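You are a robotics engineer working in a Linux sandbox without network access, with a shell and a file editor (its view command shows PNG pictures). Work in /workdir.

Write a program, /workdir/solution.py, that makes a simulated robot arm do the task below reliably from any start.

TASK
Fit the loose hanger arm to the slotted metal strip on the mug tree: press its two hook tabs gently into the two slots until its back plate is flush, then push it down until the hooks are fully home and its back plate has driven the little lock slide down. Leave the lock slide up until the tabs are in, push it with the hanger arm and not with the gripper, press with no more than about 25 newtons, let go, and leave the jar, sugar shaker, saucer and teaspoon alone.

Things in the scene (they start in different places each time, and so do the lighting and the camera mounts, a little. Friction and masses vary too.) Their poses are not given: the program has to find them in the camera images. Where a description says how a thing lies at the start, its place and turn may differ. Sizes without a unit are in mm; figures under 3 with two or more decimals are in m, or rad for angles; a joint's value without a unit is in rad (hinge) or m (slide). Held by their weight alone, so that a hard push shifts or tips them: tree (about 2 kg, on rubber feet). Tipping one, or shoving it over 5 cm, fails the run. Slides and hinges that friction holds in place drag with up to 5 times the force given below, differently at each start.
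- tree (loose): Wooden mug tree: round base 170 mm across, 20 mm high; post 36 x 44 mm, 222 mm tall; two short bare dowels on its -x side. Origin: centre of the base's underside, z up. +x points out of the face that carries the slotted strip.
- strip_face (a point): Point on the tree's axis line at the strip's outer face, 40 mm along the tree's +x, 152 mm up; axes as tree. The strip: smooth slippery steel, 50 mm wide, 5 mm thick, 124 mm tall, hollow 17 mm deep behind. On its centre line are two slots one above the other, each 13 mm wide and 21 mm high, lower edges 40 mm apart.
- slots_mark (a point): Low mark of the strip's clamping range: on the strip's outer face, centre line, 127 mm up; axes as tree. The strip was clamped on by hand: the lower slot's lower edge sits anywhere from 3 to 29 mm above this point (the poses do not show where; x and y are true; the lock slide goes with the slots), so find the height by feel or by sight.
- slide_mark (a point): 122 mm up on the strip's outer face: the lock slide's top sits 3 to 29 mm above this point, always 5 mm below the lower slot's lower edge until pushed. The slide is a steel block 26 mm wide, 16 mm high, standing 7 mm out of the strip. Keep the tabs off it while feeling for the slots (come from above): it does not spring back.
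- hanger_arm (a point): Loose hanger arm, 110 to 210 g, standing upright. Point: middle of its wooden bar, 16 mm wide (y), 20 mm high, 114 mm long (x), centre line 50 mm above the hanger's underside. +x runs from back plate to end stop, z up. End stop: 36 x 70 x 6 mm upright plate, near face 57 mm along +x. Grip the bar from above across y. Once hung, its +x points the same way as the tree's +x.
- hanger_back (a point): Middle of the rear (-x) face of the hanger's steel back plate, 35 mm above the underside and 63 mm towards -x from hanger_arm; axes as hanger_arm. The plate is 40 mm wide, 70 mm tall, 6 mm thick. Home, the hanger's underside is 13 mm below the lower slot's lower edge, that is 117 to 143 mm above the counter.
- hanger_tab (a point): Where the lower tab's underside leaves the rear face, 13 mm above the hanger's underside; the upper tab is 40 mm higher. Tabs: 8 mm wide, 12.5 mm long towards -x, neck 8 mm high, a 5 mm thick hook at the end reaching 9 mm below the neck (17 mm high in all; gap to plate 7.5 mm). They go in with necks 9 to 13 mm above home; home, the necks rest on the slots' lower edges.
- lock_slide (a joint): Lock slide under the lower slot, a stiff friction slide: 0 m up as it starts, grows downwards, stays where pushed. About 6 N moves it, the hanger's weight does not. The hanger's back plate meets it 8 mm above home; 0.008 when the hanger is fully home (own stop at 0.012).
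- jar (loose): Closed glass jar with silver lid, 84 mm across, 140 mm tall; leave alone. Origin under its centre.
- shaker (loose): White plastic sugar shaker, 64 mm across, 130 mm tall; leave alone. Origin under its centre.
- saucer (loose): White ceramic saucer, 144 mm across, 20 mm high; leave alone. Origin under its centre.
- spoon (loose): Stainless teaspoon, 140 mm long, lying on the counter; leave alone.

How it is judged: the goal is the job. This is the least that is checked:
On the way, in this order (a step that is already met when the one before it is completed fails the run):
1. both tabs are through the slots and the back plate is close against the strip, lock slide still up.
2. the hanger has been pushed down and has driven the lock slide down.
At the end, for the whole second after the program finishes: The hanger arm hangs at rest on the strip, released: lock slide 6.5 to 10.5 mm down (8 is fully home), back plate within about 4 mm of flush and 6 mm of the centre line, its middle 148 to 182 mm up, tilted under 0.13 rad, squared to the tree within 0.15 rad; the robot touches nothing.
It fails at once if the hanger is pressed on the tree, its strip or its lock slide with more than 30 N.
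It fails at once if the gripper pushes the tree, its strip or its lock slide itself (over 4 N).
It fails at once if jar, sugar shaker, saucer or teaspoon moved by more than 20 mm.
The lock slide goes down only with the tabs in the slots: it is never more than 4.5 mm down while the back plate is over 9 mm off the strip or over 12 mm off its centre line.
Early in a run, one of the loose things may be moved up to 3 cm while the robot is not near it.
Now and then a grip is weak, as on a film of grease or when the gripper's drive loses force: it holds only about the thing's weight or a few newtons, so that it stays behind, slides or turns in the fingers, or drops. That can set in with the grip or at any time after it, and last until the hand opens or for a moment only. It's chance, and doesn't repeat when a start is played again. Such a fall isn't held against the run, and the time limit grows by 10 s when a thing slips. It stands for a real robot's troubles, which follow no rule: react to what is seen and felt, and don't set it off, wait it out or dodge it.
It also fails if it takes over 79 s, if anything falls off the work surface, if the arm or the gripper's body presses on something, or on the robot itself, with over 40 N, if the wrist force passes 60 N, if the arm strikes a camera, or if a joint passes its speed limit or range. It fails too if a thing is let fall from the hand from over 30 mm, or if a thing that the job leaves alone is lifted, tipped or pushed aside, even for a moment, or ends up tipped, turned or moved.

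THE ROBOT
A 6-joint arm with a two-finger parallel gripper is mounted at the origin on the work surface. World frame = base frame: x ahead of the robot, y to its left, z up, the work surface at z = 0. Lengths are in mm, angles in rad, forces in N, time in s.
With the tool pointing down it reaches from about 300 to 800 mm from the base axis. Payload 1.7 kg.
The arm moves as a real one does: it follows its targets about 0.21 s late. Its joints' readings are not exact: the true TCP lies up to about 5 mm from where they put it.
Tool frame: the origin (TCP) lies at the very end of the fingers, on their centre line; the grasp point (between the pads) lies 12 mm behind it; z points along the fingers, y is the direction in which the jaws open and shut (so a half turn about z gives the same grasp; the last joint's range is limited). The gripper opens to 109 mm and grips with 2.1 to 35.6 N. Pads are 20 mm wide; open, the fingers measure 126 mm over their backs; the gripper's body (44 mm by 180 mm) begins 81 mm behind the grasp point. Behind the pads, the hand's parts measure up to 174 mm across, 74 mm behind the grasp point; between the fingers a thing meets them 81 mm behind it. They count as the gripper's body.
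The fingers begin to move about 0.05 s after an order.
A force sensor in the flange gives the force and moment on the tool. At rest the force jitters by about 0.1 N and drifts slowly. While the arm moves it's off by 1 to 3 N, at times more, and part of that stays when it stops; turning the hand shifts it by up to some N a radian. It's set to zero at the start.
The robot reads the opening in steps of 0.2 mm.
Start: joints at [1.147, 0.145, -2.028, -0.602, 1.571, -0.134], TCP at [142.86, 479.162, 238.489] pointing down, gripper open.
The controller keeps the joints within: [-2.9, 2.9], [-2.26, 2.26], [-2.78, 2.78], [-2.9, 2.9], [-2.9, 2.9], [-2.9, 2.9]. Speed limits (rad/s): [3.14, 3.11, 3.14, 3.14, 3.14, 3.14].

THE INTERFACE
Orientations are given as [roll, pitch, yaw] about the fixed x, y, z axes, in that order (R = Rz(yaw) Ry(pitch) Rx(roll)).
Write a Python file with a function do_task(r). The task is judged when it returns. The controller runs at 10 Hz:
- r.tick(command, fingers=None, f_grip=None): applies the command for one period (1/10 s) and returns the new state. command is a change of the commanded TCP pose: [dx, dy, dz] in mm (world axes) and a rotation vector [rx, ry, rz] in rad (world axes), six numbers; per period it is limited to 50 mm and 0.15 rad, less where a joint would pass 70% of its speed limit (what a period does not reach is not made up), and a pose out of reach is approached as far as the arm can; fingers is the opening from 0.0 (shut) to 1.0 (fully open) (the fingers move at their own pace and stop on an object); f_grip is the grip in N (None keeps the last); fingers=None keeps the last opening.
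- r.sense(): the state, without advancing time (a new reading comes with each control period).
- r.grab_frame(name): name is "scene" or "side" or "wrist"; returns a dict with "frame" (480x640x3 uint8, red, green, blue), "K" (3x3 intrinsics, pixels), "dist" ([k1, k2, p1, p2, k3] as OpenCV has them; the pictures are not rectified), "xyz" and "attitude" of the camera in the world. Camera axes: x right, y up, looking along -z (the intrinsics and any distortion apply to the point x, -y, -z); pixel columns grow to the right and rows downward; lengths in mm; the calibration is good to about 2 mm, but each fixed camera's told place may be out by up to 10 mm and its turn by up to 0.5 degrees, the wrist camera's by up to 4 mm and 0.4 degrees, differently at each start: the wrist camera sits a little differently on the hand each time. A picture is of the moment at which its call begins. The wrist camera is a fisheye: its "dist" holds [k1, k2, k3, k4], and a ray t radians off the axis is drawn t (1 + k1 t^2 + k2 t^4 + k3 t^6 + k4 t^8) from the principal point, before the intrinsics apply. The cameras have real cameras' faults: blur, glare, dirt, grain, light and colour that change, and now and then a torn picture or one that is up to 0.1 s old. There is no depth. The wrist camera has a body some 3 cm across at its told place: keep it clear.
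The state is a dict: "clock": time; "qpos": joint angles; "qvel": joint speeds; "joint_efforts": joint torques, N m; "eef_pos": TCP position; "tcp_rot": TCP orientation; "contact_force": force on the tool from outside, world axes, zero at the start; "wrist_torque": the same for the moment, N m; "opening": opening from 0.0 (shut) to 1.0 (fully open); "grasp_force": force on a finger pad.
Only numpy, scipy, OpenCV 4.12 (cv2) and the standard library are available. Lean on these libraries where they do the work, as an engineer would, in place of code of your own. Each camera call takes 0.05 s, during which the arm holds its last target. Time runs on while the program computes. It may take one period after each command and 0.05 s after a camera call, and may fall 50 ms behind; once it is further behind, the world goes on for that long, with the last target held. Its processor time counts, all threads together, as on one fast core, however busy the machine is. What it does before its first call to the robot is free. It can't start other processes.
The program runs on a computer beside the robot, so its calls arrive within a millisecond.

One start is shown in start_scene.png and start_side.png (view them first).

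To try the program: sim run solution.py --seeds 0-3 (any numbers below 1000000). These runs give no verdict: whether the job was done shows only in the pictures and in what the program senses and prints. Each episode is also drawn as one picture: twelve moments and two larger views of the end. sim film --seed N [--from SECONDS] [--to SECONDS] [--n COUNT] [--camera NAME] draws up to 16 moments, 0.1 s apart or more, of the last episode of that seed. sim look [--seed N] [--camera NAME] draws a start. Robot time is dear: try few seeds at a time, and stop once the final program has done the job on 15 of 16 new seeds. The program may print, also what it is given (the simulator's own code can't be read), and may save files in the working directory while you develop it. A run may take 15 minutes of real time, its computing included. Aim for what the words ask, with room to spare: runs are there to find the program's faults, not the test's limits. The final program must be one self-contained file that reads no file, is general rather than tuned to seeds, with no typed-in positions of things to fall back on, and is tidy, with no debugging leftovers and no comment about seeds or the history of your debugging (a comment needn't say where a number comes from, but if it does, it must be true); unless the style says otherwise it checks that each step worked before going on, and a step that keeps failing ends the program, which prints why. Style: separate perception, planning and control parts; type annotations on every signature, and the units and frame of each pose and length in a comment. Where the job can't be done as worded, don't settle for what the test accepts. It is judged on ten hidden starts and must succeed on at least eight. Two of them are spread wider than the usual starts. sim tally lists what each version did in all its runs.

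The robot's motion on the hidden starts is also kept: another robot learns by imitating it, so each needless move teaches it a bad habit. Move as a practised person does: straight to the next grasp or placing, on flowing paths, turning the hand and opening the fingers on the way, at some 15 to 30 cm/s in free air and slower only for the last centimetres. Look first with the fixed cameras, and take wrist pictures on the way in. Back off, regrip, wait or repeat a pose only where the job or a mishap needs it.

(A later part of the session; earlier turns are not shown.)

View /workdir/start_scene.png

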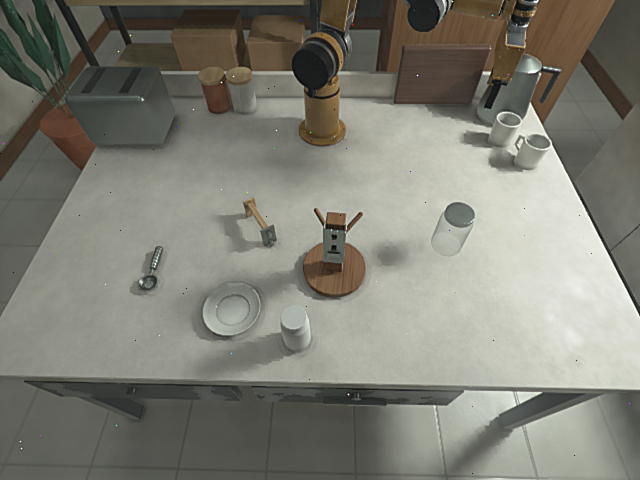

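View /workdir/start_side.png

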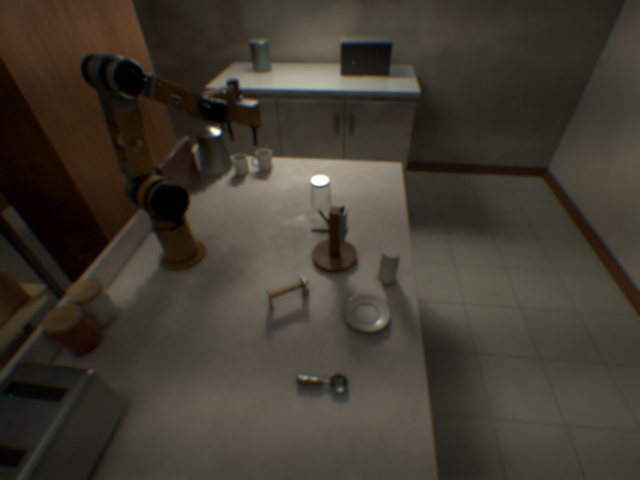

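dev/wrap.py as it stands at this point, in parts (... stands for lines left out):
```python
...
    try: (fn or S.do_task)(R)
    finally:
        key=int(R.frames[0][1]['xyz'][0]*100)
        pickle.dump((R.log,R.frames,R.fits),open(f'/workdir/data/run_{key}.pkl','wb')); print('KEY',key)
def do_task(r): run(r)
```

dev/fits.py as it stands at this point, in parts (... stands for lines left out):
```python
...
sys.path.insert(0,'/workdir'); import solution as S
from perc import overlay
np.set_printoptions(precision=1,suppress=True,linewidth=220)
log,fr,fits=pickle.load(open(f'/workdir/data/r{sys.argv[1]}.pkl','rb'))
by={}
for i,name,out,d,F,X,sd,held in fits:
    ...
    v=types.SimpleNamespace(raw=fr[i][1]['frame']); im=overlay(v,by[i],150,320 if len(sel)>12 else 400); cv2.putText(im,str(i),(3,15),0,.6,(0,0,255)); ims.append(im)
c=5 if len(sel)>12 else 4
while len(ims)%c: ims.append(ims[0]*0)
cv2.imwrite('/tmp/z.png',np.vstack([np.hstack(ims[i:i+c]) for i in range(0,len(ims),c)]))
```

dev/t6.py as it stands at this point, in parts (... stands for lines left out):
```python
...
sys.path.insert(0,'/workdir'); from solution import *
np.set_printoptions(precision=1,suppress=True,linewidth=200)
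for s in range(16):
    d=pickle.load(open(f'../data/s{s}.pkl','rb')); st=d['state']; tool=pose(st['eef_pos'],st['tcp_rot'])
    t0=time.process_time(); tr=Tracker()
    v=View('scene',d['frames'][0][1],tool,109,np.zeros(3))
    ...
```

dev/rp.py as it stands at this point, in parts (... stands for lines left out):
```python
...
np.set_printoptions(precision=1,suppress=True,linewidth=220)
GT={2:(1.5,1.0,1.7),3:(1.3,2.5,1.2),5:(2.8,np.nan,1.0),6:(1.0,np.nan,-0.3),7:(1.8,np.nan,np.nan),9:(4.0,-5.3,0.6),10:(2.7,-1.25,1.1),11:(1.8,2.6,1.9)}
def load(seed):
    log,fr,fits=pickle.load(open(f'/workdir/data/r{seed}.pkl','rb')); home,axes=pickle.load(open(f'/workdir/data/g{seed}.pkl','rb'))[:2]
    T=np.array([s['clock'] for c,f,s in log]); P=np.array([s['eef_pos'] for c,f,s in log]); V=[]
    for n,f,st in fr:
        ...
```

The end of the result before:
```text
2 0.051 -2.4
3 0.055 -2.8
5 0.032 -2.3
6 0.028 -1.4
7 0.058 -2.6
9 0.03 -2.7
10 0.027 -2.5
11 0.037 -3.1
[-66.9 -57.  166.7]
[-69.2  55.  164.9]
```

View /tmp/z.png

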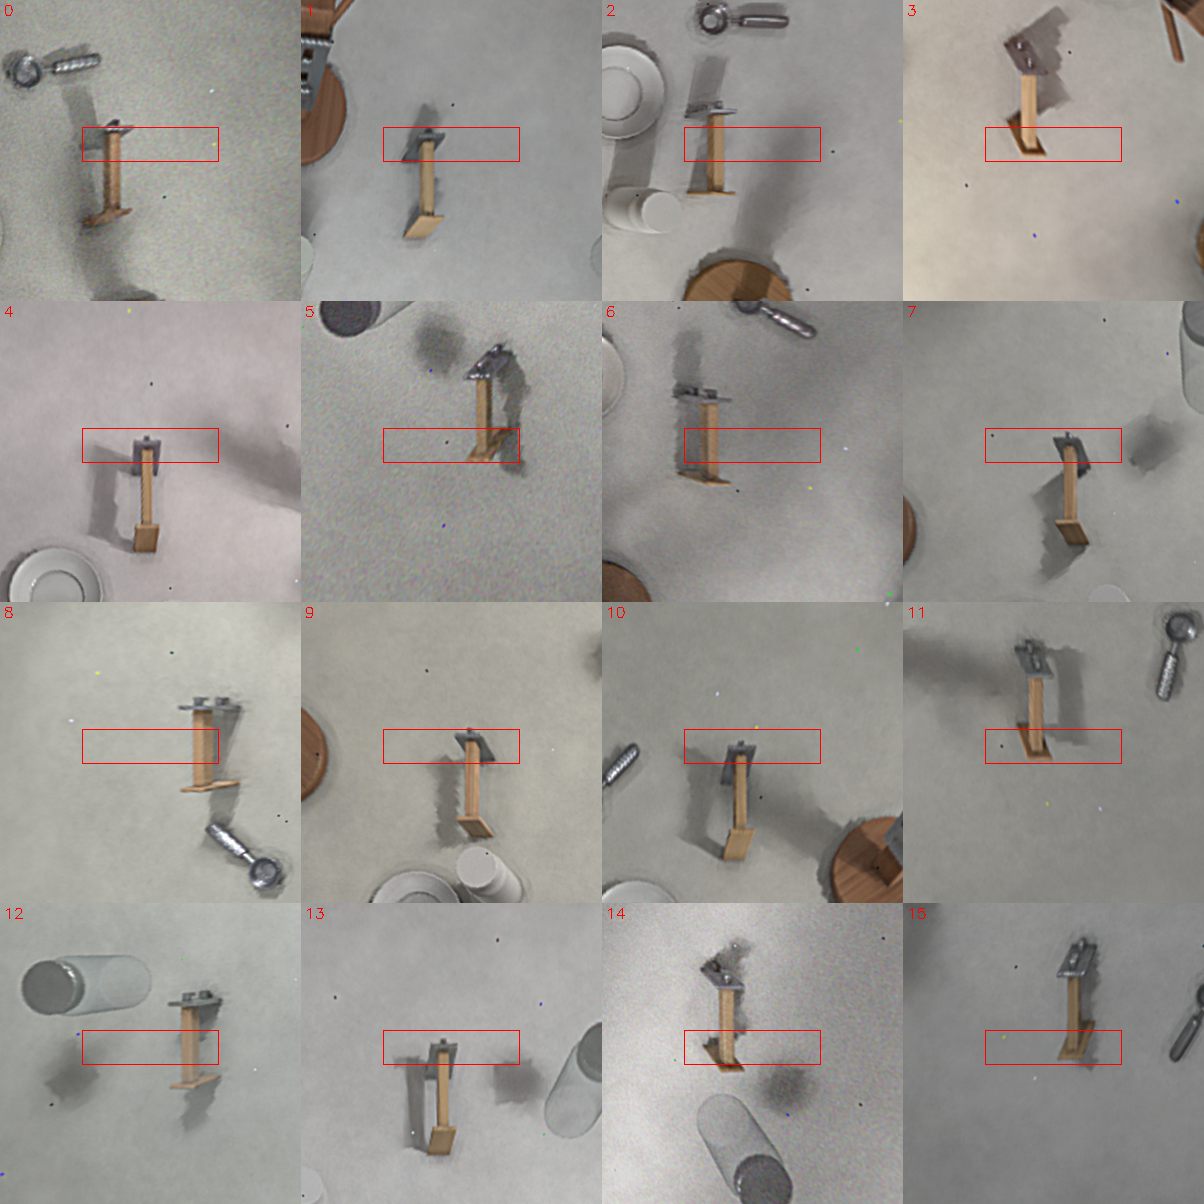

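```bash
cd /workdir; python3 - <<'E'
s=open('solution.py').read()
a=s.index('def wood_patches('); b=s.index('def turned(')
s=s[:a]+'''def pixel_grid(corner: Array, cells: Array, pitch: int) -> Array:
    """Centres (pixels) of `cells` (columns, rows) squares, each `pitch` pixels wide, row by row."""
    return np.mgrid[:cells[1], :cells[0]][::-1].reshape(2, -1).T * pitch + corner + (pitch - 1) / 2


def hidden_by(view: View, camera: Array, bodies: Sequence[Body], corner: Array, size: Array, step: int) -> Array:
    """Mask, of `size` (columns, rows) cells `step` pixels wide, of what the bodies cover, with a margin."""
    cells = size // 2 + 1
    material = cast(camera[:3, 3], view.rays(camera, pixel_grid(corner, cells, 2 * step)), bodies)[1]
    covered = cv2.dilate(material.reshape(cells[::-1]), np.ones((3, 3))) != NOTHING
    return covered.repeat(2, 0).repeat(2, 1)[:size[1], :size[0]]


def wood_patches(view: View, camera: Array, others: Sequence[Body]) -> list[Array]:
    """World points (mm, at the bar's height) of the wood-coloured patches within reach, largest first."""
    wood = cv2.resize(view.woodness(), None, fx=0.5, fy=0.5, interpolation=cv2.INTER_AREA) > 0.5
    wood &= ~hidden_by(view, camera, others, np.zeros(2), np.array(wood.shape[::-1]), 2)
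    _, _, stats, centres = cv2.connectedComponentsWithStats(wood.astype(np.uint8), connectivity=4)
    areas = stats[:, cv2.CC_STAT_AREA]
    points = [view.on_plane(camera, 2 * centres[i], BAR_HEIGHT) for i in np.argsort(-areas) if i > 0 and areas[i] > 10]
    return [point for point in points if point[0] > 200 and REACH[0] - 50 < np.hypot(*point[:2]) < REACH[1] + 50]


def match(view: View, camera: Array, guesses: Sequence[Array], parts: Sequence[Part],
          others: Sequence[Body], reach: float) -> list[tuple[float, Array]]:
    """Slide each guessed pose up to `reach` mm at its own height until its wood covers the picture's.

    Returns scores (1 is perfect) with the moved poses, best first. What `others` hide does not count.
    """
    to_camera = inverse(camera)
    corners = [point for part in parts for point in itertools.product(part.x, part.y, part.z)]
    pixels = np.concatenate([view.project(apply(to_camera @ frame, corners)) for frame in guesses])
    pixels = np.clip(pixels, 0, view.warm.shape[::-1])
    step = max(1, round(np.ptp(pixels, axis=0).max() / 70))
    distance = np.linalg.norm(guesses[0][:3, 3] - camera[:3, 3])
    margin = int(reach * view.matrix[0, 0] / distance / step) + 1
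    corner = np.floor(pixels.min(0)) - 3 * step
    size = (np.ptp(pixels, axis=0) / step).astype(int) + 7
    outer, area = corner - margin * step, size + 2 * margin
    wood = cv2.warpAffine(view.woodness() - 0.5, np.c_[np.eye(2), -outer], tuple(area * step))
    wood = cv2.resize(wood, tuple(area), interpolation=cv2.INTER_AREA)
    wood[hidden_by(view, camera, others, outer, area, step)] = 0

    rays = view.rays(camera, pixel_grid(corner, size, step))
    results = []
    for frame in guesses:
        material = cast(camera[:3, 3], rays, [Body(frame, parts)])[1].reshape(size[::-1])
        inside = (material == WOOD).astype(np.float32)
        around = np.maximum(cv2.dilate(inside, np.ones((5, 5))), material == STEEL) - inside
        template = inside / max(inside.sum(), 1) - around / max(around.sum(), 1)
        _, score, _, where = cv2.minMaxLoc(cv2.matchTemplate(wood, template.astype(np.float32), cv2.TM_CCORR))
        pixel = view.project(apply(to_camera, frame[:3, 3])) + (np.array(where) - margin) * step
        moved = frame.copy()
        moved[:3, 3] = view.on_plane(camera, pixel, frame[2, 3])
        results.append((score, moved))
    return sorted(results, key=lambda result: -result[0])


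'''+s[b:]
s=s.replace('''FULL_OPENING = 109.0          # mm between the pads
''','''FULL_OPENING = 109.0          # mm between the pads
REACH = (300.0, 800.0)        # mm from the base axis, with the tool pointing down
''')
s=s.replace('''    """A step kept failing; the message says which and why."""
''','''    """A step kept failing; the message says which and why."""


class Mishap(Exception):
    """A step went wrong in a way that a fresh grasp may cure."""
''')
s=s.replace('''def rpy_of(frame: Array) -> Array:
    return Rotation.from_matrix(frame[:3, :3]).as_euler("xyz")


''','')
s=s[:s.index('class Tracker:')]+'''class Tracker:
    """Kalman filter over the poses of the things and the errors of the cameras and the arm.

    The tree's pose is in the world; the hanger's is in the world, or in the tool frame while it is held.
    A camera's pose is relative to its told pose. The arm's is the true TCP relative to the told one, in
    world axes. The errors are twists (mm, rad) in each pose's own axes, then the slot height's (mm).
    """
    SPREAD = {"scene": (8, 8, 8, 0.006, 0.006, 0.006), "side": (20, 20, 20, 0.01, 0.01, 0.01),
              "wrist": (3, 3, 3, 0.004, 0.004, 0.004), "arm": (3, 3, 2.5, 0.008, 0.008, 0.015),
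              "tree": (0, 0, 0.2, 0.001, 0.001, 0), "hanger": (0, 0, 0.2, 0.001, 0.001, 0)}
    INDEX = {name: np.arange(6) + 6 * place for place, name in enumerate(SPREAD)}
    SLOT = 6 * len(SPREAD)
    EDGE_NOISE = {"scene": 0.6, "side": 2.0, "wrist": 1.5}   # pixels
    PICTURE_AGE = 0.03        # s, spread
    GOOD_MATCH = 0.3

    def __init__(self) -> None:
        self.frames = {name: np.eye(4) for name in self.SPREAD}
        self.slot = float(np.mean(SLOT_RANGE))
        self.cov = np.diag(np.square([*itertools.chain(*self.SPREAD.values()), 8.0]))
        self.known: set[str] = set()
        self.held = False

    def true_tool(self, tool: Array) -> Array:
        """Where the TCP is when the joints put it at `tool`."""
        return pose(tool[:3, 3]) @ self.frames["arm"] @ pose(-tool[:3, 3]) @ tool

    def camera(self, view: View) -> Array:
        mount = view.told @ self.frames[view.name]
        return self.true_tool(view.tool) @ inverse(view.tool) @ mount if view.name == "wrist" else mount

    def body(self, name: str, tool: Array) -> Body:
        if name == "tree":
            return Body(self.frames[name], tree_parts(self.slot))
        return Body(self.true_tool(tool) @ self.frames[name] if self.held else self.frames[name], HANGER_PARTS)

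    def others(self, name: str, view: View) -> list[Body]:
        hand = Body(self.true_tool(view.tool), hand_parts(view.gap))
        return [hand] + [self.body(other, view.tool) for other in self.known - {name}]

    def doubt(self, tool: Array) -> float:
        """Spread (mm) of the held hanger's position relative to the tree."""
        relative = np.zeros((3, len(self.cov)))
        relative[:, self.INDEX["arm"][:3]] = np.eye(3)
        relative[:, self.INDEX["hanger"][:3]] = self.body("hanger", tool).frame[:3, :3]
        relative[:, self.INDEX["tree"][:3]] = -self.frames["tree"][:3, :3]
        return float(np.sqrt(np.trace(relative @ self.cov @ relative.T)))

    def loosen(self, name: str, spread: Sequence[float] = (20, 20, 0, 0, 0, 0.2)) -> None:
        """Allow for a move of about `spread` (mm, rad, own axes); by default, a shift on the counter."""
        self.cov[self.INDEX[name], self.INDEX[name]] += np.square(spread)

    def take(self, tool: Array) -> None:
        """The fingers have closed on the bar, which centres and squares it between them."""
        seen = inverse(self.true_tool(tool)) @ self.frames["hanger"]
        self.frames["hanger"] = pose((seen[0, 3], 0, seen[2, 3]), (np.pi, 0, 0))
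        self.held = True
        hanger, arm = self.INDEX["hanger"], self.INDEX["arm"]
        change = np.eye(len(self.cov))
        change[np.ix_(hanger[:3], arm[:3])] = -(tool @ self.frames["hanger"])[:3, :3].T
        change[hanger[[1, 3, 5]]] = 0
        self.cov = change @ self.cov @ change.T
        self.loosen("hanger", (3, 0.2, 0.3, 0.002, 0.004, 0.002))

    def let_go(self, tool: Array) -> None:
        """The hanger has left the hand; its pose is only a guess until it is seen again."""
        self.frames["hanger"] = self.body("hanger", tool).frame
        self.held = False
        self.known.discard("hanger")
        self.cov[self.INDEX["hanger"], :] = self.cov[:, self.INDEX["hanger"]] = 0
        self.loosen("hanger", self.SPREAD["hanger"])

    def fit(self, view: View, name: str, hint: Array | None = None) -> bool:
        """Update from a thing's edges in a view, starting from the pose `hint`; False if they are not there."""
        camera, body = self.camera(view), self.body(name, view.tool)
        start = body.frame if hint is None else hint
        edges = visible_edges(view, camera, Body(start, body.parts), self.others(name, view))
        if edges is None:
            return False
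        # The arm's error shows when just one of the camera and the thing rides on the hand.
        riding = int(name == "hanger" and self.held) - int(view.name == "wrist")
        pivot = view.tool[:3, 3]
        kinds = np.array([(edges.inner == WOOD) & (edges.outer == outer) for outer in (NOTHING, STEEL)])

        def drawn(error: Array) -> Array:
            mount, moved, arm, (slot,), shift, swell = np.split(error, (6, 12, 18, 19, 22))
            world = apply(body.frame @ twist(moved), edges.points + np.outer(edges.on_strip, (0, 0, slot)))
            world = apply(twist(riding * arm), world - pivot) + pivot + shift
            pixels = view.project(apply(inverse(camera @ twist(mount)), world))
            return pixels + edges.normals * (swell @ kinds)[:, None]

        # The last errors hold for this picture alone: a shift (mm, world), most of it along the hand's
        # motion, and how much too wide (pixels) wood is drawn against the counter and against steel.
        index = np.r_[self.INDEX[view.name], self.INDEX[name], self.INDEX["arm"], self.SLOT]
        drift = self.PICTURE_AGE * view.velocity * riding
        prior = block_diag(self.cov[np.ix_(index, index)], 0.4 ** 2 * np.eye(3) + np.outer(drift, drift), 1.0, 0.25)
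        information = np.linalg.inv(prior)

        base = drawn(np.zeros(len(prior)))
        jacobian = 1e4 * np.stack([((drawn(d) - base) * edges.normals).sum(1) for d in 1e-4 * np.eye(len(prior))], 1)
        hinted = ((view.project(apply(inverse(camera) @ start, edges.points)) - base) * edges.normals).sum(1)
        error = np.linalg.solve(information + jacobian.T @ jacobian / 4, jacobian.T @ hinted / 4)
        for reach in (5.0, 3.0, 2.0):
            offset, clarity = measure_edges(view, edges, drawn(error), reach)
            change = np.zeros(len(prior))
            for softness in (1.0, 0.5, 0.25, 0.25):
                residual = offset - jacobian @ change
                weight = clarity / (1 + (residual / (softness * reach)) ** 2) ** 1.5 / self.EDGE_NOISE[view.name] ** 2
                evidence = information + (jacobian.T * weight) @ jacobian
                change = np.linalg.solve(evidence, jacobian.T @ (weight * offset) - information @ error)
            error += change
        share = np.mean((clarity > 0.3) & (np.abs(residual) < 1.0))
        surprise = np.sqrt(error @ information @ error)
        if share < 0.55 or surprise > 5.0:
            return False

        shared = slice(len(index))
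        gain = self.cov[:, index] @ information[shared, shared]
        self.cov += gain @ (np.linalg.inv(evidence) - prior)[shared, shared] @ gain.T
        self.cov = (self.cov + self.cov.T) / 2
        update = gain @ error[shared]
        self.frames = {key: frame @ twist(update[self.INDEX[key]]) for key, frame in self.frames.items()}
        self.slot += update[self.SLOT]
        return True

    def follow(self, view: View, name: str, reach: float = 45.0) -> bool:
        """Refine a thing's pose from a view that shows it within `reach` mm of where it should be."""
        body = self.body(name, view.tool)
        score, frame = match(view, self.camera(view), [body.frame], body.parts, self.others(name, view), reach)[0]
        return self.fit(view, name, frame if score > self.GOOD_MATCH else None)

    def acquire(self, view: View, name: str, guesses: Sequence[Array], reach: float) -> bool:
        """Start a thing on the counter afresh, within `reach` mm of one of the guessed poses."""
        camera, parts, others = self.camera(view), self.body(name, view.tool).parts, self.others(name, view)
        rough = match(view, camera, guesses, parts, others, reach)
        reversed_ = [each for each in rough if np.abs(each[1] - rough[0][1])[:3, :3].max() > 1]
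        score, frame = max((match(view, camera, turned(each[1], np.linspace(-0.14, 0.14, 5)), parts, others, 6)[0]
                            for each in rough[:1] + reversed_[:1]), key=lambda result: result[0])
        if score < self.GOOD_MATCH:
            return False
        before = self.frames[name], self.cov.copy()
        self.frames[name] = frame
        self.loosen(name)
        if self.fit(view, name):
            self.known.add(name)
            return True
        self.frames[name], self.cov = before
        return False

    def keep_up(self, view: View, name: str) -> bool:
        """Follow a thing on the counter, even if it has been moved."""
        return self.follow(view, name) or self.acquire(view, name, turned(self.frames[name], (-0.25, 0, 0.25)), 50)

    def find(self, view: View, name: str) -> bool:
        """Look for a thing standing anywhere on the counter."""
        for point in wood_patches(view, self.camera(view), self.others(name, view))[:4]:
            if name == "tree":
                found = self.acquire(view, name, turned(pose(point * (1, 1, 0)), np.arange(-1.5, 1.6, 0.25)), 70)
            else:
                found = self.acquire(view, name, turned(pose(point), np.arange(24) * np.pi / 12), 35)
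            if found:
                return True
        return False

    def slipped(self, view: View) -> bool:
        """Whether a wrist view shows that the held hanger has turned or slid in the fingers."""
        frame = self.body("hanger", view.tool).frame
        camera, others = self.camera(view), self.others("hanger", view)
        guesses = [frame @ pose(rpy=(0, pitch, 0)) for pitch in (-1.1, -0.7, -0.35, 0.35, 0.7, 1.1)]
        guesses += [frame @ pose((along, 0, 0)) for along in (-24, -12, 12, 24)]
        in_place, moved = (match(view, camera, each, HANGER_PARTS, others, 2)[0][0] for each in ([frame], guesses))
        return moved > in_place + 0.04


# ======================================================================================
# Planning
# ======================================================================================

GRIP = (-12.0, 0.0, -9.0)     # TCP, mm, hanger frame: near the centre of mass, so a weak grip does not swing it
GRIP_FORCE = 35.0             # N
OPEN_GAP = 50.0               # mm between the pads, round the bar
WRIST_LIMIT = 2.86            # rad, last joint
SHOULDER_OFFSET = 66.8        # mm from the arm's plane to the TCP
ENTRY = 11.5                  # mm above home at which the necks go in
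HOVER_HEIGHT = 180.0          # mm, TCP: the empty hand clears the jar and the shaker
CARRY_HEIGHT = 215.0          # mm, TCP: the held hanger clears them
TREE_HEIGHT = 260.0           # mm, TCP: the empty hand clears the tree
UP = np.array([0.0, 0.0, 1.0])


@dataclass
class Waypoint:
    xyz: Array                # TCP as the joints tell it, mm, world
    yaw: float                # of the tool, pointing down; rad, world, not wrapped
    speed: float              # mm/s on the way to it
    blend: float = 0.0        # mm before it at which the path bends off to the next


def hand_pose(xyz: Any, yaw: float) -> Array:
    """TCP pose, pointing down."""
    return pose(xyz, (np.pi, 0, yaw))


def reachable_yaw(xyz: Array, yaw: float, near: float | None = None) -> float:
    """The tool yaw closest to `yaw` that the last joint allows at `xyz` (mm, world), on the same turn as `near`."""
    base = np.arctan2(xyz[1], xyz[0]) - np.arcsin(SHOULDER_OFFSET / np.hypot(xyz[0], xyz[1]))
    centre = base if near is None else near
    return float(np.clip(centre + wrap(yaw - centre), base - WRIST_LIMIT, base + WRIST_LIMIT))


def passing(start: Array, goal: Array, centre: Array) -> tuple[float, Array]:
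    """How far along a line (0 to 1) it is nearest to `centre`, and its level offset (mm, world) there."""
    line, origin = (goal - start) * (1, 1, 0), (start - centre) * (1, 1, 0)
    share = float(np.clip(-(origin @ line) / max(line @ line, 1.0), 0, 1))
    return share, origin + share * line


def detour(start: Waypoint, goal: Waypoint, centre: Array, radius: float) -> list[Waypoint]:
    """A waypoint that keeps the path `radius` mm from the upright through `centre`, if one is needed."""
    share, offset = passing(start.xyz, goal.xyz, centre)
    distance = np.linalg.norm(offset)
    if distance > radius or not 0.1 < share < 0.9:
        return []
    xyz = start.xyz + share * (goal.xyz - start.xyz) + offset * ((radius + 20) / distance - 1)
    return [Waypoint(xyz, start.yaw + share * (goal.yaw - start.yaw), goal.speed, 60)]


def grasp_pose(tracker: Tracker, near: float | None = None) -> tuple[Array, float]:
    """TCP position (mm, world) and yaw for the grasp, with the wrist camera over the end stop.

    Where the last joint cannot turn that far, the closing fingers turn the hanger the rest of the way.
    """
    xyz = apply(tracker.frames["hanger"], GRIP) - tracker.frames["arm"][:3, 3]
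    return xyz, reachable_yaw(xyz, yaw_of(tracker.frames["hanger"]), near)


def room_to_grasp(tracker: Tracker) -> bool:
    """Whether the hand and the wrist camera clear the tree's post and strip at the grasp."""
    xyz, yaw = grasp_pose(tracker)
    post = apply(inverse(hand_pose(xyz, yaw)) @ tracker.frames["tree"], (10, 0, 0))[:2]
    from_hand = np.linalg.norm(np.maximum(np.abs(post) - (22, 92), 0))
    return min(from_hand, np.linalg.norm(post - (73, 0)) - 20) > 45 and np.hypot(*xyz[:2]) < REACH[1]


def way_to_hanger(start: Waypoint, goal: Waypoint, tree: Array) -> list[Waypoint]:
    """Waypoints, if any are needed, that keep the empty hand within reach and over the tree."""
    way = detour(start, goal, np.zeros(3), REACH[0] + 30)
    last = way[-1] if way else start
    share, offset = passing(last.xyz, goal.xyz, tree)
    if np.linalg.norm(offset) < 130 and share > 0:
        share = min(0.85, share + 110 / np.linalg.norm(goal.xyz - last.xyz))
        way.append(Waypoint(last.xyz + share * (goal.xyz - last.xyz), last.yaw + share * (goal.yaw - last.yaw),
                            goal.speed, 50))
        for point in way:
            point.xyz[2] = TREE_HEIGHT
    return way


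def descent(xyz: Array, yaw: float, hover: float) -> list[Waypoint]:
    """Down onto the grasp at `xyz` (mm, world) from the height `hover` (mm)."""
    return [Waypoint(np.r_[xyz[:2], hover], yaw, 280, 45), Waypoint(xyz + 40 * UP, yaw, 180, 15), Waypoint(xyz, yaw, 90)]


def home_frame(tracker: Tracker) -> Array:
    """Level frame at the middle of the lower slot's lower edge: x out of the strip, z up."""
    tree = tracker.frames["tree"]
    return pose(apply(tree, (STRIP_FACE, 0, tracker.slot)), (0, 0, yaw_of(tree)))


def seat(tracker: Tracker, offset: Sequence[float]) -> tuple[Array, float]:
    """TCP position (mm, world) and yaw that put the held hanger's lower neck at `offset` (mm, home frame)."""
    home = home_frame(tracker)
    hanger = tracker.body("hanger", hand_pose((0, 0, 0), yaw_of(home))).frame
    return apply(home, offset) - apply(hanger, (PLATE_BACK, 0, NECK)), yaw_of(home)


def approach(tracker: Tracker, side: float) -> list[Waypoint]:
    """From the tree's `side` (+1: its +y) to the front of the slots.

    The last stretch is straight and nearly level: a joint that reverses sticks for a few mm.
    """
    return [Waypoint(*seat(tracker, (75, side * 45, ENTRY + 45)), 260, 30),
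            Waypoint(*seat(tracker, (54, 0, ENTRY + 15)), 130, 8),
            Waypoint(*seat(tracker, (TAB_LENGTH + 9, 0, ENTRY)), 45)]


# Where to feel for the slots if the tabs meet the strip: (y, z), mm, home frame.
SEARCH = [(y, ENTRY + z) for y, z in ((3.5, 0), (-3.5, 0), (-3.5, 3.5), (3.5, 3.5), (3.5, -3.5), (-3.5, -3.5),
                                      (-7, -1.5), (-7, 2), (-3, 7), (3, 7), (7, 2), (7, -1.5))]


# ======================================================================================
# Control
# ======================================================================================

class Arm:
    """Smooth moves of the hand, which always points down."""
    PERIOD = 0.1              # s
    ACCELERATION = 550.0      # mm/s^2
    TURN_RATE = 1.4           # rad/s
    TURN_ACCELERATION = 3.0   # rad/s^2

    def __init__(self, robot: Any) -> None:
        self.robot = robot
        self.state = robot.sense()
        self.velocity = np.zeros(3)                    # measured TCP velocity, mm/s, world
        self.sent = self.clock                         # when the last command went out
        self.xyz, self.yaw = self.measured()           # commanded TCP: mm and rad, world

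    @property
    def clock(self) -> float:
        return self.state["clock"]

    @property
    def tool(self) -> Array:
        return pose(self.state["eef_pos"], self.state["tcp_rot"])

    @property
    def gap(self) -> float:
        return self.state["opening"] * FULL_OPENING

    @property
    def empty(self) -> bool:
        return self.gap < BAR_WIDTH - 4

    @property
    def firm(self) -> bool:
        return self.state["grasp_force"] > GRIP_FORCE / 2

    def measured(self) -> tuple[Array, float]:
        """TCP position (mm, world) and yaw (not wrapped)."""
        return np.array(self.state["eef_pos"], float), float(self.state["qpos"][0] - self.state["qpos"][5])

    def here(self) -> Waypoint:
        return Waypoint(self.xyz.copy(), self.yaw, 0.0)

    def step(self, shift: Any = (0, 0, 0), turn: float = 0.0, gap: float | None = None) -> None:
        """One period: shift (mm, world) and turn the target, and set the gap (mm) between the pads."""
        before, self.sent = self.state, self.clock
        self.state = self.robot.tick([*shift, 0.0, 0.0, turn], None if gap is None else gap / FULL_OPENING, GRIP_FORCE)
        self.xyz, self.yaw = self.xyz + shift, self.yaw + turn
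        self.velocity = (self.state["eef_pos"] - before["eef_pos"]) / (self.clock - before["clock"])

    def until(self, done: Callable[[], bool], seconds: float, gap: float | None = None) -> bool:
        """Hold the target until a condition is met; False if it takes longer than `seconds`."""
        deadline = self.clock + seconds
        while not done() and self.clock < deadline:
            self.step(gap=gap)
        return done()

    def look(self, name: str) -> View:
        self.state = self.robot.sense()
        view = View(name, self.robot.grab_frame(name), self.tool, self.gap, self.velocity)
        self.state = self.robot.sense()
        return view

    def travel(self, route: Callable[[], list[Waypoint]], watch: Callable[[int], None] | None = None,
               gap: float | None = None, end_speed: float = 0.0) -> None:
        """Follow a route that may shift on the way, calling `watch` each period with the number of legs to go."""
        leg, velocity, spin = 0, np.zeros(3), 0.0
        while True:
            points = route()
            goal, to_go = points[leg], len(points) - 1 - leg
            ahead, turn = goal.xyz - self.xyz, goal.yaw - self.yaw
            distance, angle = max(float(np.linalg.norm(ahead)), 1e-6), max(abs(turn), 1e-6)
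            if to_go and distance < max(goal.blend, self.PERIOD * np.linalg.norm(velocity)):
                leg += 1
                continue
            if not to_go and distance < 3.5 and angle < 0.02:
                self.step(ahead, turn, gap)
                return
            span = float(np.clip(self.clock - self.sent, self.PERIOD, 1.5 * self.PERIOD))   # longer after a picture
            onward = min(goal.speed, points[leg + 1].speed) if to_go else end_speed
            speed = min(goal.speed, np.sqrt(onward ** 2 + 1.2 * self.ACCELERATION * (distance - goal.blend)),
                        distance / span, (distance - goal.blend / 2) * self.TURN_RATE / angle)
            rate = min(self.TURN_RATE, angle / span, np.sqrt(self.TURN_ACCELERATION * angle),
                       1.3 * angle * max(speed, 20) / max(distance - goal.blend, 1))
            velocity = velocity + limit(ahead / distance * speed - velocity, self.ACCELERATION * span)
            spin += np.clip(np.sign(turn) * rate - spin, -self.TURN_ACCELERATION * span, self.TURN_ACCELERATION * span)
            self.step(limit(velocity * span, 48.0), float(np.clip(spin * span, -0.148, 0.148)), gap)
            if watch:
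                watch(to_go)


def give(force: Any, slack: float) -> Array:
    """Step (mm) that yields to the part of a force (N) beyond `slack`."""
    return np.clip(0.2 * (force - np.clip(force, -slack, slack)), -0.6, 0.6)


class Touch:
    """Moves of the held hanger by feel. Places are its lower neck's (mm) and forces (N) are in the home frame."""
    SENSOR_HEIGHT = 0.24      # m above the tabs
    CONTACT = 1.0             # N
    PRESS_LIMIT = 22.0        # N

    def __init__(self, arm: Arm, tracker: Tracker) -> None:
        self.arm = arm
        self.axes = home_frame(tracker)[:3, :3]
        self.home = seat(tracker, (0, 0, 0))[0]                                   # TCP, mm, world
        self.lever = -(tracker.frames["hanger"][0, 3] + PLATE_BACK) / 1000        # m, TCP to back plate
        self.zero = arm.state["contact_force"], arm.state["wrist_torque"]

    @property
    def place(self) -> Array:
        return (self.arm.state["eef_pos"] - self.home) @ self.axes

    @property
    def target(self) -> Array:
        return (self.arm.xyz - self.home) @ self.axes

    @property
    def force(self) -> Array:
        """The level part comes from the moment, which is much steadier than the force reading."""
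        lift = (self.arm.state["contact_force"] - self.zero[0])[2]
        moment = (self.arm.state["wrist_torque"] - self.zero[1]) @ self.axes
        return np.r_[np.array([lift * self.lever - moment[1], moment[0]]) / self.SENSOR_HEIGHT, lift]

    def move(self, shift: Any, gap: float | None = None) -> None:
        self.arm.step(self.axes @ shift, gap=gap)
        if self.arm.empty:
            raise Mishap("the hanger dropped at the strip")

    def insert(self) -> None:
        """Put the tabs through the slots until the plate is flush, feeling for the slots if they are missed."""
        search = list(SEARCH)
        face, rubbing, offset = None, False, np.zeros(2)   # face: x at which the tabs' tips last met the strip
        deadline = self.arm.clock + 25
        while search and self.arm.clock < deadline:
            place, force = self.place, self.force
            flush = 0.0 if face is None else face - TAB_LENGTH
            if place[0] < flush - 6 or flush < -8:
                raise Mishap("the strip is not where the hanger should meet it")
            if force[0] > self.CONTACT and place[0] < flush + (TAB_LENGTH / 2 if face is None else 3.0):
                return
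            if force[0] > self.CONTACT and (face is None or place[0] > face - 2.0):
                face, rubbing = place[0], True
                ahead = search[0] - place[1:]
                if np.linalg.norm(ahead) < 1.0 or (force[2] > 3.0 and ahead[1] < -1.0):   # or on the lock slide
                    search.pop(0)
                self.move([np.clip(0.15 * (force[0] - 2.5), -0.3, 0.8), *limit(ahead, 0.6)])
                continue
            if rubbing:       # the tips have just dropped in: give up the lead that the joints' friction took
                aside, rubbing = 0.6 * (place - self.target)[1:], False
            elif face is None and place[0] > TAB_LENGTH + 3:
                aside = limit(0.25 * ((0, ENTRY) - place[1:]), 0.4)
            else:
                aside = [give(force[1], 0.8), give(force[2], 1.5)]
            near_contact = min(abs(self.target[0] - flush - x) for x in (TAB_LENGTH - 1, -1)) < 3.5
            self.move([-0.8 if near_contact or self.target[0] < flush else -1.6, *aside])
        raise Mishap("the tabs did not find the slots")

    def push_down(self, doubt: float) -> bool:
        """Push until the necks rest on the slots' edges, within `doubt` mm of home; False if the fingers slip."""
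        drag = [6.0]          # N, of the lock slide
        self.move([0.5, 0, -2.0])
        for _ in range(60):
            place, force = self.place, self.force
            stalled = self.arm.velocity[2] > -3.5
            if not stalled and force[2] > 4:
                drag.append(force[2])
            low = place[2] < doubt
            if np.linalg.norm(force) > self.PRESS_LIMIT or (low and stalled and force[2] > np.median(drag) + 4.5):
                if not low:
                    raise TaskFailed(f"the hanger sticks {place[2]:.0f} mm above home")
                return True
            if place[2] < -7:
                return False
            self.move([*give(force[:2], 3.0), -1.0 if force[2] < 13 else -0.6])
        raise TaskFailed("the hanger does not come to rest on the slots' edges")

    def grip_again(self) -> None:
        """With the hanger resting on the lock slide, open the fingers a little and take a fresh grip."""
        self.move([0, 0, 8.0 - self.target[2]], gap=BAR_WIDTH + 8)
        self.arm.until(lambda: self.place[2] > 6, 1.0)
        if not self.arm.until(lambda: self.arm.firm and self.arm.gap < BAR_WIDTH + 2, 1.5, gap=0.0) and self.arm.empty:
            raise Mishap("the hanger fell off the strip")


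# ======================================================================================
# The job
# ======================================================================================

class Job:
    ATTEMPTS = 4

    def __init__(self, robot: Any) -> None:
        self.arm, self.tracker = Arm(robot), Tracker()
        self.picked_at = self.arm.here()
        self.looked = 0.0     # s, time of the last picture taken on the move

    def run(self) -> None:
        self.locate("tree")
        for _ in range(self.ATTEMPTS):
            try:
                self.pick()
                self.carry()
                self.hang()
                return
            except Mishap as mishap:
                print(f"{self.arm.clock:.1f} s: {mishap}")
                self.recover()
        raise TaskFailed(f"{self.ATTEMPTS} grasps all went wrong")

    def due(self, interval: float) -> bool:
        """True once every `interval` seconds."""
        if self.arm.clock < self.looked + interval:
            return False
        self.looked = self.arm.clock
        return True

    def locate(self, name: str, cameras: Sequence[str] = ("scene", "side")) -> None:
        if not any(self.tracker.find(self.arm.look(camera), name) for camera in 2 * list(cameras)):
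            raise TaskFailed(f"no camera shows the {name} standing on the counter")

    def pick(self) -> None:
        """Go to the hanger, following it with the wrist camera on the way in, and grip its bar."""
        arm, tracker = self.arm, self.tracker
        if "hanger" not in tracker.known:
            self.locate("hanger")
        tracker.loosen("hanger")
        if not room_to_grasp(tracker):
            raise TaskFailed("there is no room for the hand at the hanger")
        xyz, yaw = grasp_pose(tracker)
        above = np.linalg.norm((xyz - arm.xyz)[:2]) < 30 and abs(yaw - arm.yaw) < 0.5
        hover = min(arm.xyz[2], HOVER_HEIGHT) if above else HOVER_HEIGHT
        way = way_to_hanger(arm.here(), descent(xyz, yaw, hover)[0], tracker.frames["tree"][:3, 3])
        seen = above

        def watch(to_go: int) -> None:
            nonlocal seen
            offset = arm.state["eef_pos"] - grasp_pose(tracker)[0]
            if np.linalg.norm(offset[:2]) < 70 and offset[2] > 25 and self.due(0.2):
                seen = tracker.keep_up(arm.look("wrist"), "hanger") or seen
            if to_go == 0 and not seen:
                raise Mishap("the wrist camera does not show the hanger")

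        arm.travel(lambda: way + descent(*grasp_pose(tracker, yaw), hover), watch, OPEN_GAP)
        if not arm.until(lambda: np.linalg.norm(arm.state["eef_pos"] - arm.xyz) < 8, 1.0):
            arm.xyz, arm.yaw = arm.measured()
            raise Mishap("the hand did not reach the hanger")
        arm.until(lambda: arm.empty or (arm.firm and arm.gap < BAR_WIDTH + 0.6), 1.2, gap=0.0)
        if not (arm.firm and abs(arm.gap - BAR_WIDTH) < 0.6):
            raise Mishap("the fingers have no firm, square grip on the bar")
        tracker.take(arm.tool)
        tracker.follow(arm.look("wrist"), "hanger", 8)
        self.picked_at = arm.here()

    def carry(self) -> None:
        """Bring the hanger to the slots, measuring it against the tree on the way in."""
        arm, tracker = self.arm, self.tracker
        tree = tracker.frames["tree"]
        side = np.sign(apply(inverse(tree), arm.xyz)[1])
        lift = Waypoint(np.r_[arm.xyz[:2], CARRY_HEIGHT], arm.yaw, 220, 50)
        way = [lift] + detour(lift, approach(tracker, side)[0], tree[:3, 3], 175)
        tracker.loosen("tree", (15, 15, 0, 0, 0, 0.1))
        tracker.loosen("arm", (6, 6, 0.5, 0.002, 0.002, 0.003))
        cameras, tree_seen = itertools.cycle(("scene", "wrist", "scene")), False

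        def measure(camera: str) -> None:
            view = arm.look(camera)
            if camera == "wrist":
                tracker.follow(view, "tree")
                if tracker.slipped(view):
                    raise Mishap("the hanger has slipped in the fingers")
            tracker.follow(view, "hanger", 8 if camera == "wrist" else 30)

        def watch(to_go: int) -> None:
            nonlocal tree_seen
            if not arm.firm:
                raise Mishap("the hanger slipped out of the fingers" if arm.empty else "the grip has gone weak")
            xyz, yaw = arm.measured()
            goal = approach(tracker, side)[-1]
            if not tree_seen and xyz[2] > 120:
                tree_seen = tracker.keep_up(arm.look("scene"), "tree") or to_go < 2
            elif to_go < 3 and np.linalg.norm(xyz - goal.xyz) < 170 and abs(yaw - goal.yaw) < 0.5:
                measure(next(cameras))
            if to_go == 0:
                for camera in ("wrist", "scene", "side") * 3:
                    if tracker.doubt(arm.tool) < 3.0:
                        return
                    measure(camera)
                raise Mishap("the cameras cannot place the hanger against the strip")

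        arm.travel(lambda: way + approach(tracker, side), watch, end_speed=20)

    def hang(self) -> None:
        """Insert the tabs, push the hanger home, let go, and see that it hangs."""
        arm, tracker = self.arm, self.tracker
        touch = Touch(arm, tracker)
        touch.insert()
        for attempt in range(self.ATTEMPTS):
            if touch.push_down(doubt=3.5 if attempt == 0 else 9.0):
                break
            print(f"{arm.clock:.1f} s: the fingers slid down the bar")
            touch.grip_again()
        else:
            raise TaskFailed("the fingers keep sliding down the bar")

        hung = hand_pose(touch.home + touch.axes @ (touch.place * (1, 1, 0)), arm.yaw)
        touch.move([0, 0, touch.place[2] - touch.target[2]], gap=OPEN_GAP)
        arm.until(lambda: arm.gap > BAR_WIDTH + 8, 1.0)
        tracker.let_go(hung)
        clear = Waypoint(arm.xyz + 70 * UP, arm.yaw, 160)
        arm.travel(lambda: [clear])
        tracker.loosen("hanger", (3, 2, 3, 0.02, 0.05, 0.03))
        if not any(tracker.follow(arm.look(camera), "hanger", 8) for camera in ("wrist", "scene", "side") * 2):
            raise TaskFailed("the hanger was pushed home, but no camera shows it hanging")

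    def recover(self) -> None:
        """Set the hanger down if it is still held, and find it again with the hand open above it."""
        arm, tracker = self.arm, self.tracker
        if tracker.held and not arm.empty:
            self.set_down()
        if tracker.held:
            tracker.let_go(arm.tool)
        tracker.known.discard("hanger")
        arm.until(lambda: arm.gap > OPEN_GAP - 10, 1.0, OPEN_GAP)
        above = Waypoint(np.r_[arm.xyz[:2], max(arm.xyz[2], 130)], arm.yaw, 200)
        arm.travel(lambda: [above])
        self.locate("hanger", ("wrist", "scene", "side"))

    def set_down(self) -> None:
        """Take the hanger back to where it stood, and lower it until it meets the counter."""
        arm, spot = self.arm, self.picked_at
        way = []
        if np.linalg.norm((arm.xyz - spot.xyz)[:2]) > 20:
            home = home_frame(self.tracker)
            out = max(0.0, seat(self.tracker, (30, 0, 0))[0] @ home[:3, 0] - arm.xyz @ home[:3, 0])
            at_strip = np.linalg.norm(arm.xyz - seat(self.tracker, (0, 0, ENTRY))[0]) < 40
            if at_strip:
                way.append(Waypoint(arm.xyz + out * home[:3, 0], arm.yaw, 40, 4))
            way.append(Waypoint(np.r_[(way[-1].xyz if way else arm.xyz)[:2], CARRY_HEIGHT], arm.yaw, 150, 20))
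            over = Waypoint(np.r_[spot.xyz[:2], CARRY_HEIGHT], spot.yaw, 220, 25)
            way += detour(way[-1], over, self.tracker.frames["tree"][:3, 3], 175) + [over]
        way.append(Waypoint(np.r_[spot.xyz[:2], min(arm.xyz[2], spot.xyz[2] + 35)], spot.yaw, 160))

        def watch(_: int) -> None:
            if arm.empty:
                raise Mishap("the hanger dropped on the way back")

        try:
            arm.travel(lambda: way, watch, end_speed=30)
        except Mishap as mishap:
            print(f"{arm.clock:.1f} s: {mishap}")
            return
        zero = arm.state["contact_force"][2]
        while arm.xyz[2] > spot.xyz[2] + 0.1 and not arm.empty and arm.state["contact_force"][2] < zero + 12:
            arm.step(-UP * min(3.0, arm.xyz[2] - spot.xyz[2]))
        arm.until(lambda: arm.velocity[2] > -10, 0.5)


def do_task(r: Any) -> None:
    """Hang the hanger arm on the mug tree; print why if that cannot be done."""
    try:
        Job(r).run()
        print("The hanger arm is home.")
    except TaskFailed as reason:
        print(f"Stopped: {reason}.")
'''
s=s.replace("face, rubbing, offset = None, False, np.zeros(2)","face, rubbing = None, False")
open('solution.py','w').write(s)
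E
cat > dev/wrap.py <<'E'
"""Development wrapper: runs solution.py and records states, frames, fits and touch steps."""
import sys, pickle, numpy as np, time
sys.path.insert(0,'/workdir'); sys.dont_write_bytecode=True
import solution as S
np.set_printoptions(precision=1,suppress=True,linewidth=200)
class Rec:
    def __init__(s,r): s.r=r; s.log=[]; s.frames=[]; s.fits=[]; s.touch=[]; s.hook=None
    def sense(s): return s.r.sense()
    def tick(s,c,fingers=None,f_grip=None):
        if s.hook: fingers,f_grip=s.hook(s,fingers,f_grip)
        st=s.r.tick(c,fingers,f_grip); s.log.append((list(c),fingers,st)); return st
    def grab_frame(s,n):
        st=s.r.sense(); f=s.r.grab_frame(n); s.frames.append((n,f,st)); return f
def run(r,fn=None,hook=None):
    R=Rec(r); R.hook=hook; fit=S.Tracker.fit; me=S.measure_edges; last={}
    def me2(view,edges,pixels,reach):
        o,c=me(view,edges,pixels,reach); last.update(pix=pixels,res=o,normals=edges.normals,weight=c,inner=edges.inner,share=float(np.mean((c>.3)&(abs(o)<1)))); return o,c
    S.measure_edges=me2
    def f2(self,view,name,*a,**k):
        last.clear(); out=fit(self,view,name,*a,**k)
        R.fits.append((len(R.frames)-1,name,out,dict(last),{k:v.copy() for k,v in self.frames.items()},self.slot,self.doubt(view.tool),self.held)); return out
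    S.Tracker.fit=f2
    mv=S.Touch.move; ph=['in']
    def mv2(self,*a,**k):
        try: mv(self,*a,**k)
        finally: R.touch.append((ph[0],self.arm.clock,self.target,self.place,self.force,(self.arm.state['contact_force']-self.zero[0])@self.axes,self.arm.state['grasp_force'])); R.home=(self.home,self.axes)
    S.Touch.move=mv2
    pd=S.Touch.push_down
    def pd2(self,*a,**k):
        I=[t for t in R.touch if t[0]=='in']; F=np.array([t[4] for t in I]); P=np.array([t[3] for t in I]); mid=P[:,0]>P[-1,0]+2
        print(f'insert {I[0][1]:.1f}-{I[-1][1]:.1f}s flush',self.place,'max |F| on the way',np.abs(F[mid]).max(0) if mid.any() else None)
        ph[0]='push'; n=len(R.touch)
        try: return pd(self,*a,**k)
        finally:
            T=R.touch[n:]; c=[t for t in T if t[4][2]>4]
            print(f'push ends {self.arm.clock:.1f}s at',self.place,'F',T[-1][5],'slide met at z',c[0][3][2].round(1) if c else None,'drag',np.median([t[4][2] for t in c]).round(1) if c else None)
    S.Touch.push_down=pd2
    try:
        (fn or S.do_task)(R)
    finally:
        key=int(R.frames[0][1]['xyz'][0]*100)
        for n in ('wrist','scene','side'): R.grab_frame(n)
        pickle.dump((R.log,R.frames,R.fits,R.touch),open(f'/workdir/data/run_{key}.pkl','wb')); print('KEY',key)
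def do_task(r): run(r)
E
cat > dev/fits.py <<'E'
import sys,pickle,numpy as np,cv2,types
sys.path.insert(0,'/workdir'); sys.dont_write_bytecode=True; import solution as S
from perc import overlay
from scipy.spatial.transform import Rotation as Rot
np.set_printoptions(precision=1,suppress=True,linewidth=220)
log,fr,fits,touch=pickle.load(open(f'/workdir/data/r{sys.argv[1]}.pkl','rb'))
rpy=lambda f:Rot.from_matrix(f[:3,:3]).as_euler('xyz',degrees=True)
by={}
for i,name,out,d,F,h,db,held in fits:
    n,f,st=fr[i]
    print(i,f"{st['clock']:.2f} {n:5s} {name:6s} z={st['eef_pos'][2]:.0f} n={len(d.get('res',[]))} sh={d.get('share',0):.2f} {'ok' if out else '--'}",F[name][:3,3],rpy(F[name]),f"h={h:.1f} doubt={db:.1f}",'cam',F['wrist'][:3,3],'arm',F['arm'][:3,3],rpy(F['arm']))
    by.setdefault(i,[]).append(d)
ims=[]
sel=[int(a) for a in sys.argv[2:]] or list(by)
for i in sel:
    ds=by.get(i,[]); v=types.SimpleNamespace(raw=fr[i][1]['frame'])
    im=overlay(v,ds,150,320) if any(ds) else overlay(v,[],300,320,np.array([320,240]))
    cv2.putText(im,str(i),(3,15),0,.6,(0,0,255)); ims.append(im)
c=5
while len(ims)%c: ims.append(ims[0]*0)
cv2.imwrite('/tmp/z.png',np.vstack([np.hstack(ims[i:i+c]) for i in range(0,len(ims),c)]))
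E
cat > dev/touch.py <<'E'
import sys,pickle,numpy as np
np.set_printoptions(precision=1,suppress=True,linewidth=220,floatmode='fixed')
for t in pickle.load(open(f'/workdir/data/r{sys.argv[1]}.pkl','rb'))[3]:
    if len(sys.argv)<3 or t[0]==sys.argv[2]: print(t[0],f'{t[1]:.1f}',*t[2:6],round(t[6]))
E
mkdir -p data/old; mv data/r[0-9]*.pkl data/g[0-9]*.pkl data/old/; sed -i 's#/workdir/data/r{seed}#/workdir/data/old/r{seed}#; s#/workdir/data/g{seed}#/workdir/data/old/g{seed}#' dev/rp.py
cd dev; cat > t16.py <<'E'
from rp import *
import time
for s in range(16):
    d=pickle.load(open(f'../data/s{s}.pkl','rb')); st=d['state']; tool=S.pose(st['eef_pos'],st['tcp_rot']); o=[]
    for k,n in ((0,'scene'),(1,'side')):
        t0=time.process_time(); v=S.View(n,d['frames'][k][1],tool,109,np.zeros(3)); tr=S.Tracker(); a=tr.find(v,'tree'); b=tr.find(v,'hanger')
        o+=[n,a,b,tr.frames['tree'][:2,3],round(np.degrees(S.yaw_of(tr.frames['tree']))),round(tr.slot),tr.frames['hanger'][:2,3],round(np.degrees(S.yaw_of(tr.frames['hanger']))),f'{time.process_time()-t0:.2f}s']
    print(s,*o)
E
python3 t16.py; cd ..; dev/go.sh dev/wrap.py 9-11
```

```text
0 scene True True [500.6  68.7] -26 153 [ 531.6 -201.1] 83 0.10s side True True [504.5  75.8] -24 148 [ 536.8 -193.2] 85 0.08s
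1 scene True True [ 552.4 -145.7] 23 132 [568.5  89.1] 30 0.08s side True True [ 547.5 -146. ] 17 139 [563.6  87.4] 30 0.08s
2 scene True True [512.3 101.8] -22 146 [ 636.3 -120.4] 106 0.10s side True True [524.8 106.7] -21 145 [ 650.7 -114. ] 106 0.08s
3 scene True True [ 527.  -114.8] 4 133 [431.6 135.9] 143 0.10s side True True [ 527.4 -118.3] 3 143 [438.2 129.3] 142 0.08s
4 scene True True [451.6 245.8] -21 144 [581.7 -88.2] 22 0.10s side True True [454.5 234.2] -13 143 [582.3 -93.5] 21 0.07s
5 scene True True [ 547.8 -211.9] -11 156 [444.8 242.7] -160 0.09s side True True [ 540.2 -197.6] -13 148 [437.8 264.1] -158 0.08s
6 scene True True [488.8 134.1] -7 133 [ 534.6 -177.6] 126 0.08s side True True [491.2 145.5] -8 139 [ 533.8 -165.9] 125 0.07s
7 scene True True [ 427.2 -213.6] -15 141 [577.9  93.1] -33 0.10s side True True [ 429.4 -207.3] -14 143 [576.1 100. ] -33 0.09s
8 scene True True [488.9 240.6] 13 142 [ 539.8 -282.5] -66 0.10s side False True [0. 0.] 0 143 [ 527.6 -292.6] -65 0.14s
9 scene True True [ 389.1 -215.9] 14 142 [616.4  27.5] -32 0.10s side True True [ 388.2 -208.4] 18 140 [614.   43.1] -33 0.10s
10 scene True True [442.3  78. ] -19 154 [ 508.9 -164.7] 36 0.09s side True True [435.5  96.2] -74 143 [ 505.7 -147.2] 38 0.08s
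11 scene True True [565.6 118.5] -25 144 [ 508.4 -208.1] -177 0.10s side True True [568.9 134.7] -23 144 [ 511.3 -194.7] -177 0.08s
12 scene True True [ 586.7 -274.9] -16 152 [575.4 228.5] -125 0.10s side True True [ 581.3 -268.4] -18 147 [565.3 234.7] -123 0.09s
13 scene True True [ 471.2 -228.8] -13 155 [576.1 203.3] -6 0.10s side True True [ 467.9 -227.2] -11 147 [572.5 209.2] -8 0.07s
14 scene True True [ 597.1 -196.3] 18 145 [622.6 260.7] 113 0.10s side True True [ 596.3 -196.6] 13 143 [622.5 256. ] 113 0.08s
15 scene True True [441.5 100.6] -25 154 [ 480.  -243.7] -133 0.09s side True True [445. 108.] -75 143 [ 486.6 -235.4] -134 0.08s
seed 9: ran (15.0 s, 0.05 s of it while the program computed)
  peaks (forces smoothed over 0.04 s; joint_speed as a share of its limit): {'wrist_N': 20.36, 'joint_speed': 0.45}
  printed:
    insert 7.9-10.0s flush [-0.7  0.1 11.6] max |F| on the way [0.2 0.  0.7]
    push ends 12.6s at [ 2.3 -3.  -3.3] F [ 2.4  5.8 20.7] slide met at z 7.7 drag 13.2
    The hanger arm is home.
seed 10: ran (14.5 s, 0.05 s of it while the program computed)
  peaks (forces smoothed over 0.04 s; joint_speed as a share of its limit): {'wrist_N': 20.0, 'joint_speed': 0.51}
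  printed:
    insert 8.2-10.1s flush [ 0.2  0.  11.4] max |F| on the way [0.2 0.1 0.7]
    push ends 12.1s at [ 2.8  1.2 -2.4] F [-2.2 -1.8 20.9] slide met at z 8.6 drag 12.1
    The hanger arm is home.
seed 11: ran (16.21 s, 0.06 s of it while the program computed)
  peaks (forces smoothed over 0.04 s; joint_speed as a share of its limit): {'wrist_N': 21.1, 'joint_speed': 0.38}
  printed:
    insert 9.8-11.5s flush [ 2.2  0.  11.6] max |F| on the way [0.2 0.1 0.7]
    push ends 13.8s at [3.9 1.9 0.8] F [-7.6 -3.4 21.4] slide met at z 9.5 drag 16.7
    The hanger arm is home.
seed 9 drawn, picture: /workdir/pics/film_36_9.png
seed 10 drawn, picture: /workdir/pics/film_36_10.png
seed 11 drawn, picture: /workdir/pics/film_36_11.png
3 run
```

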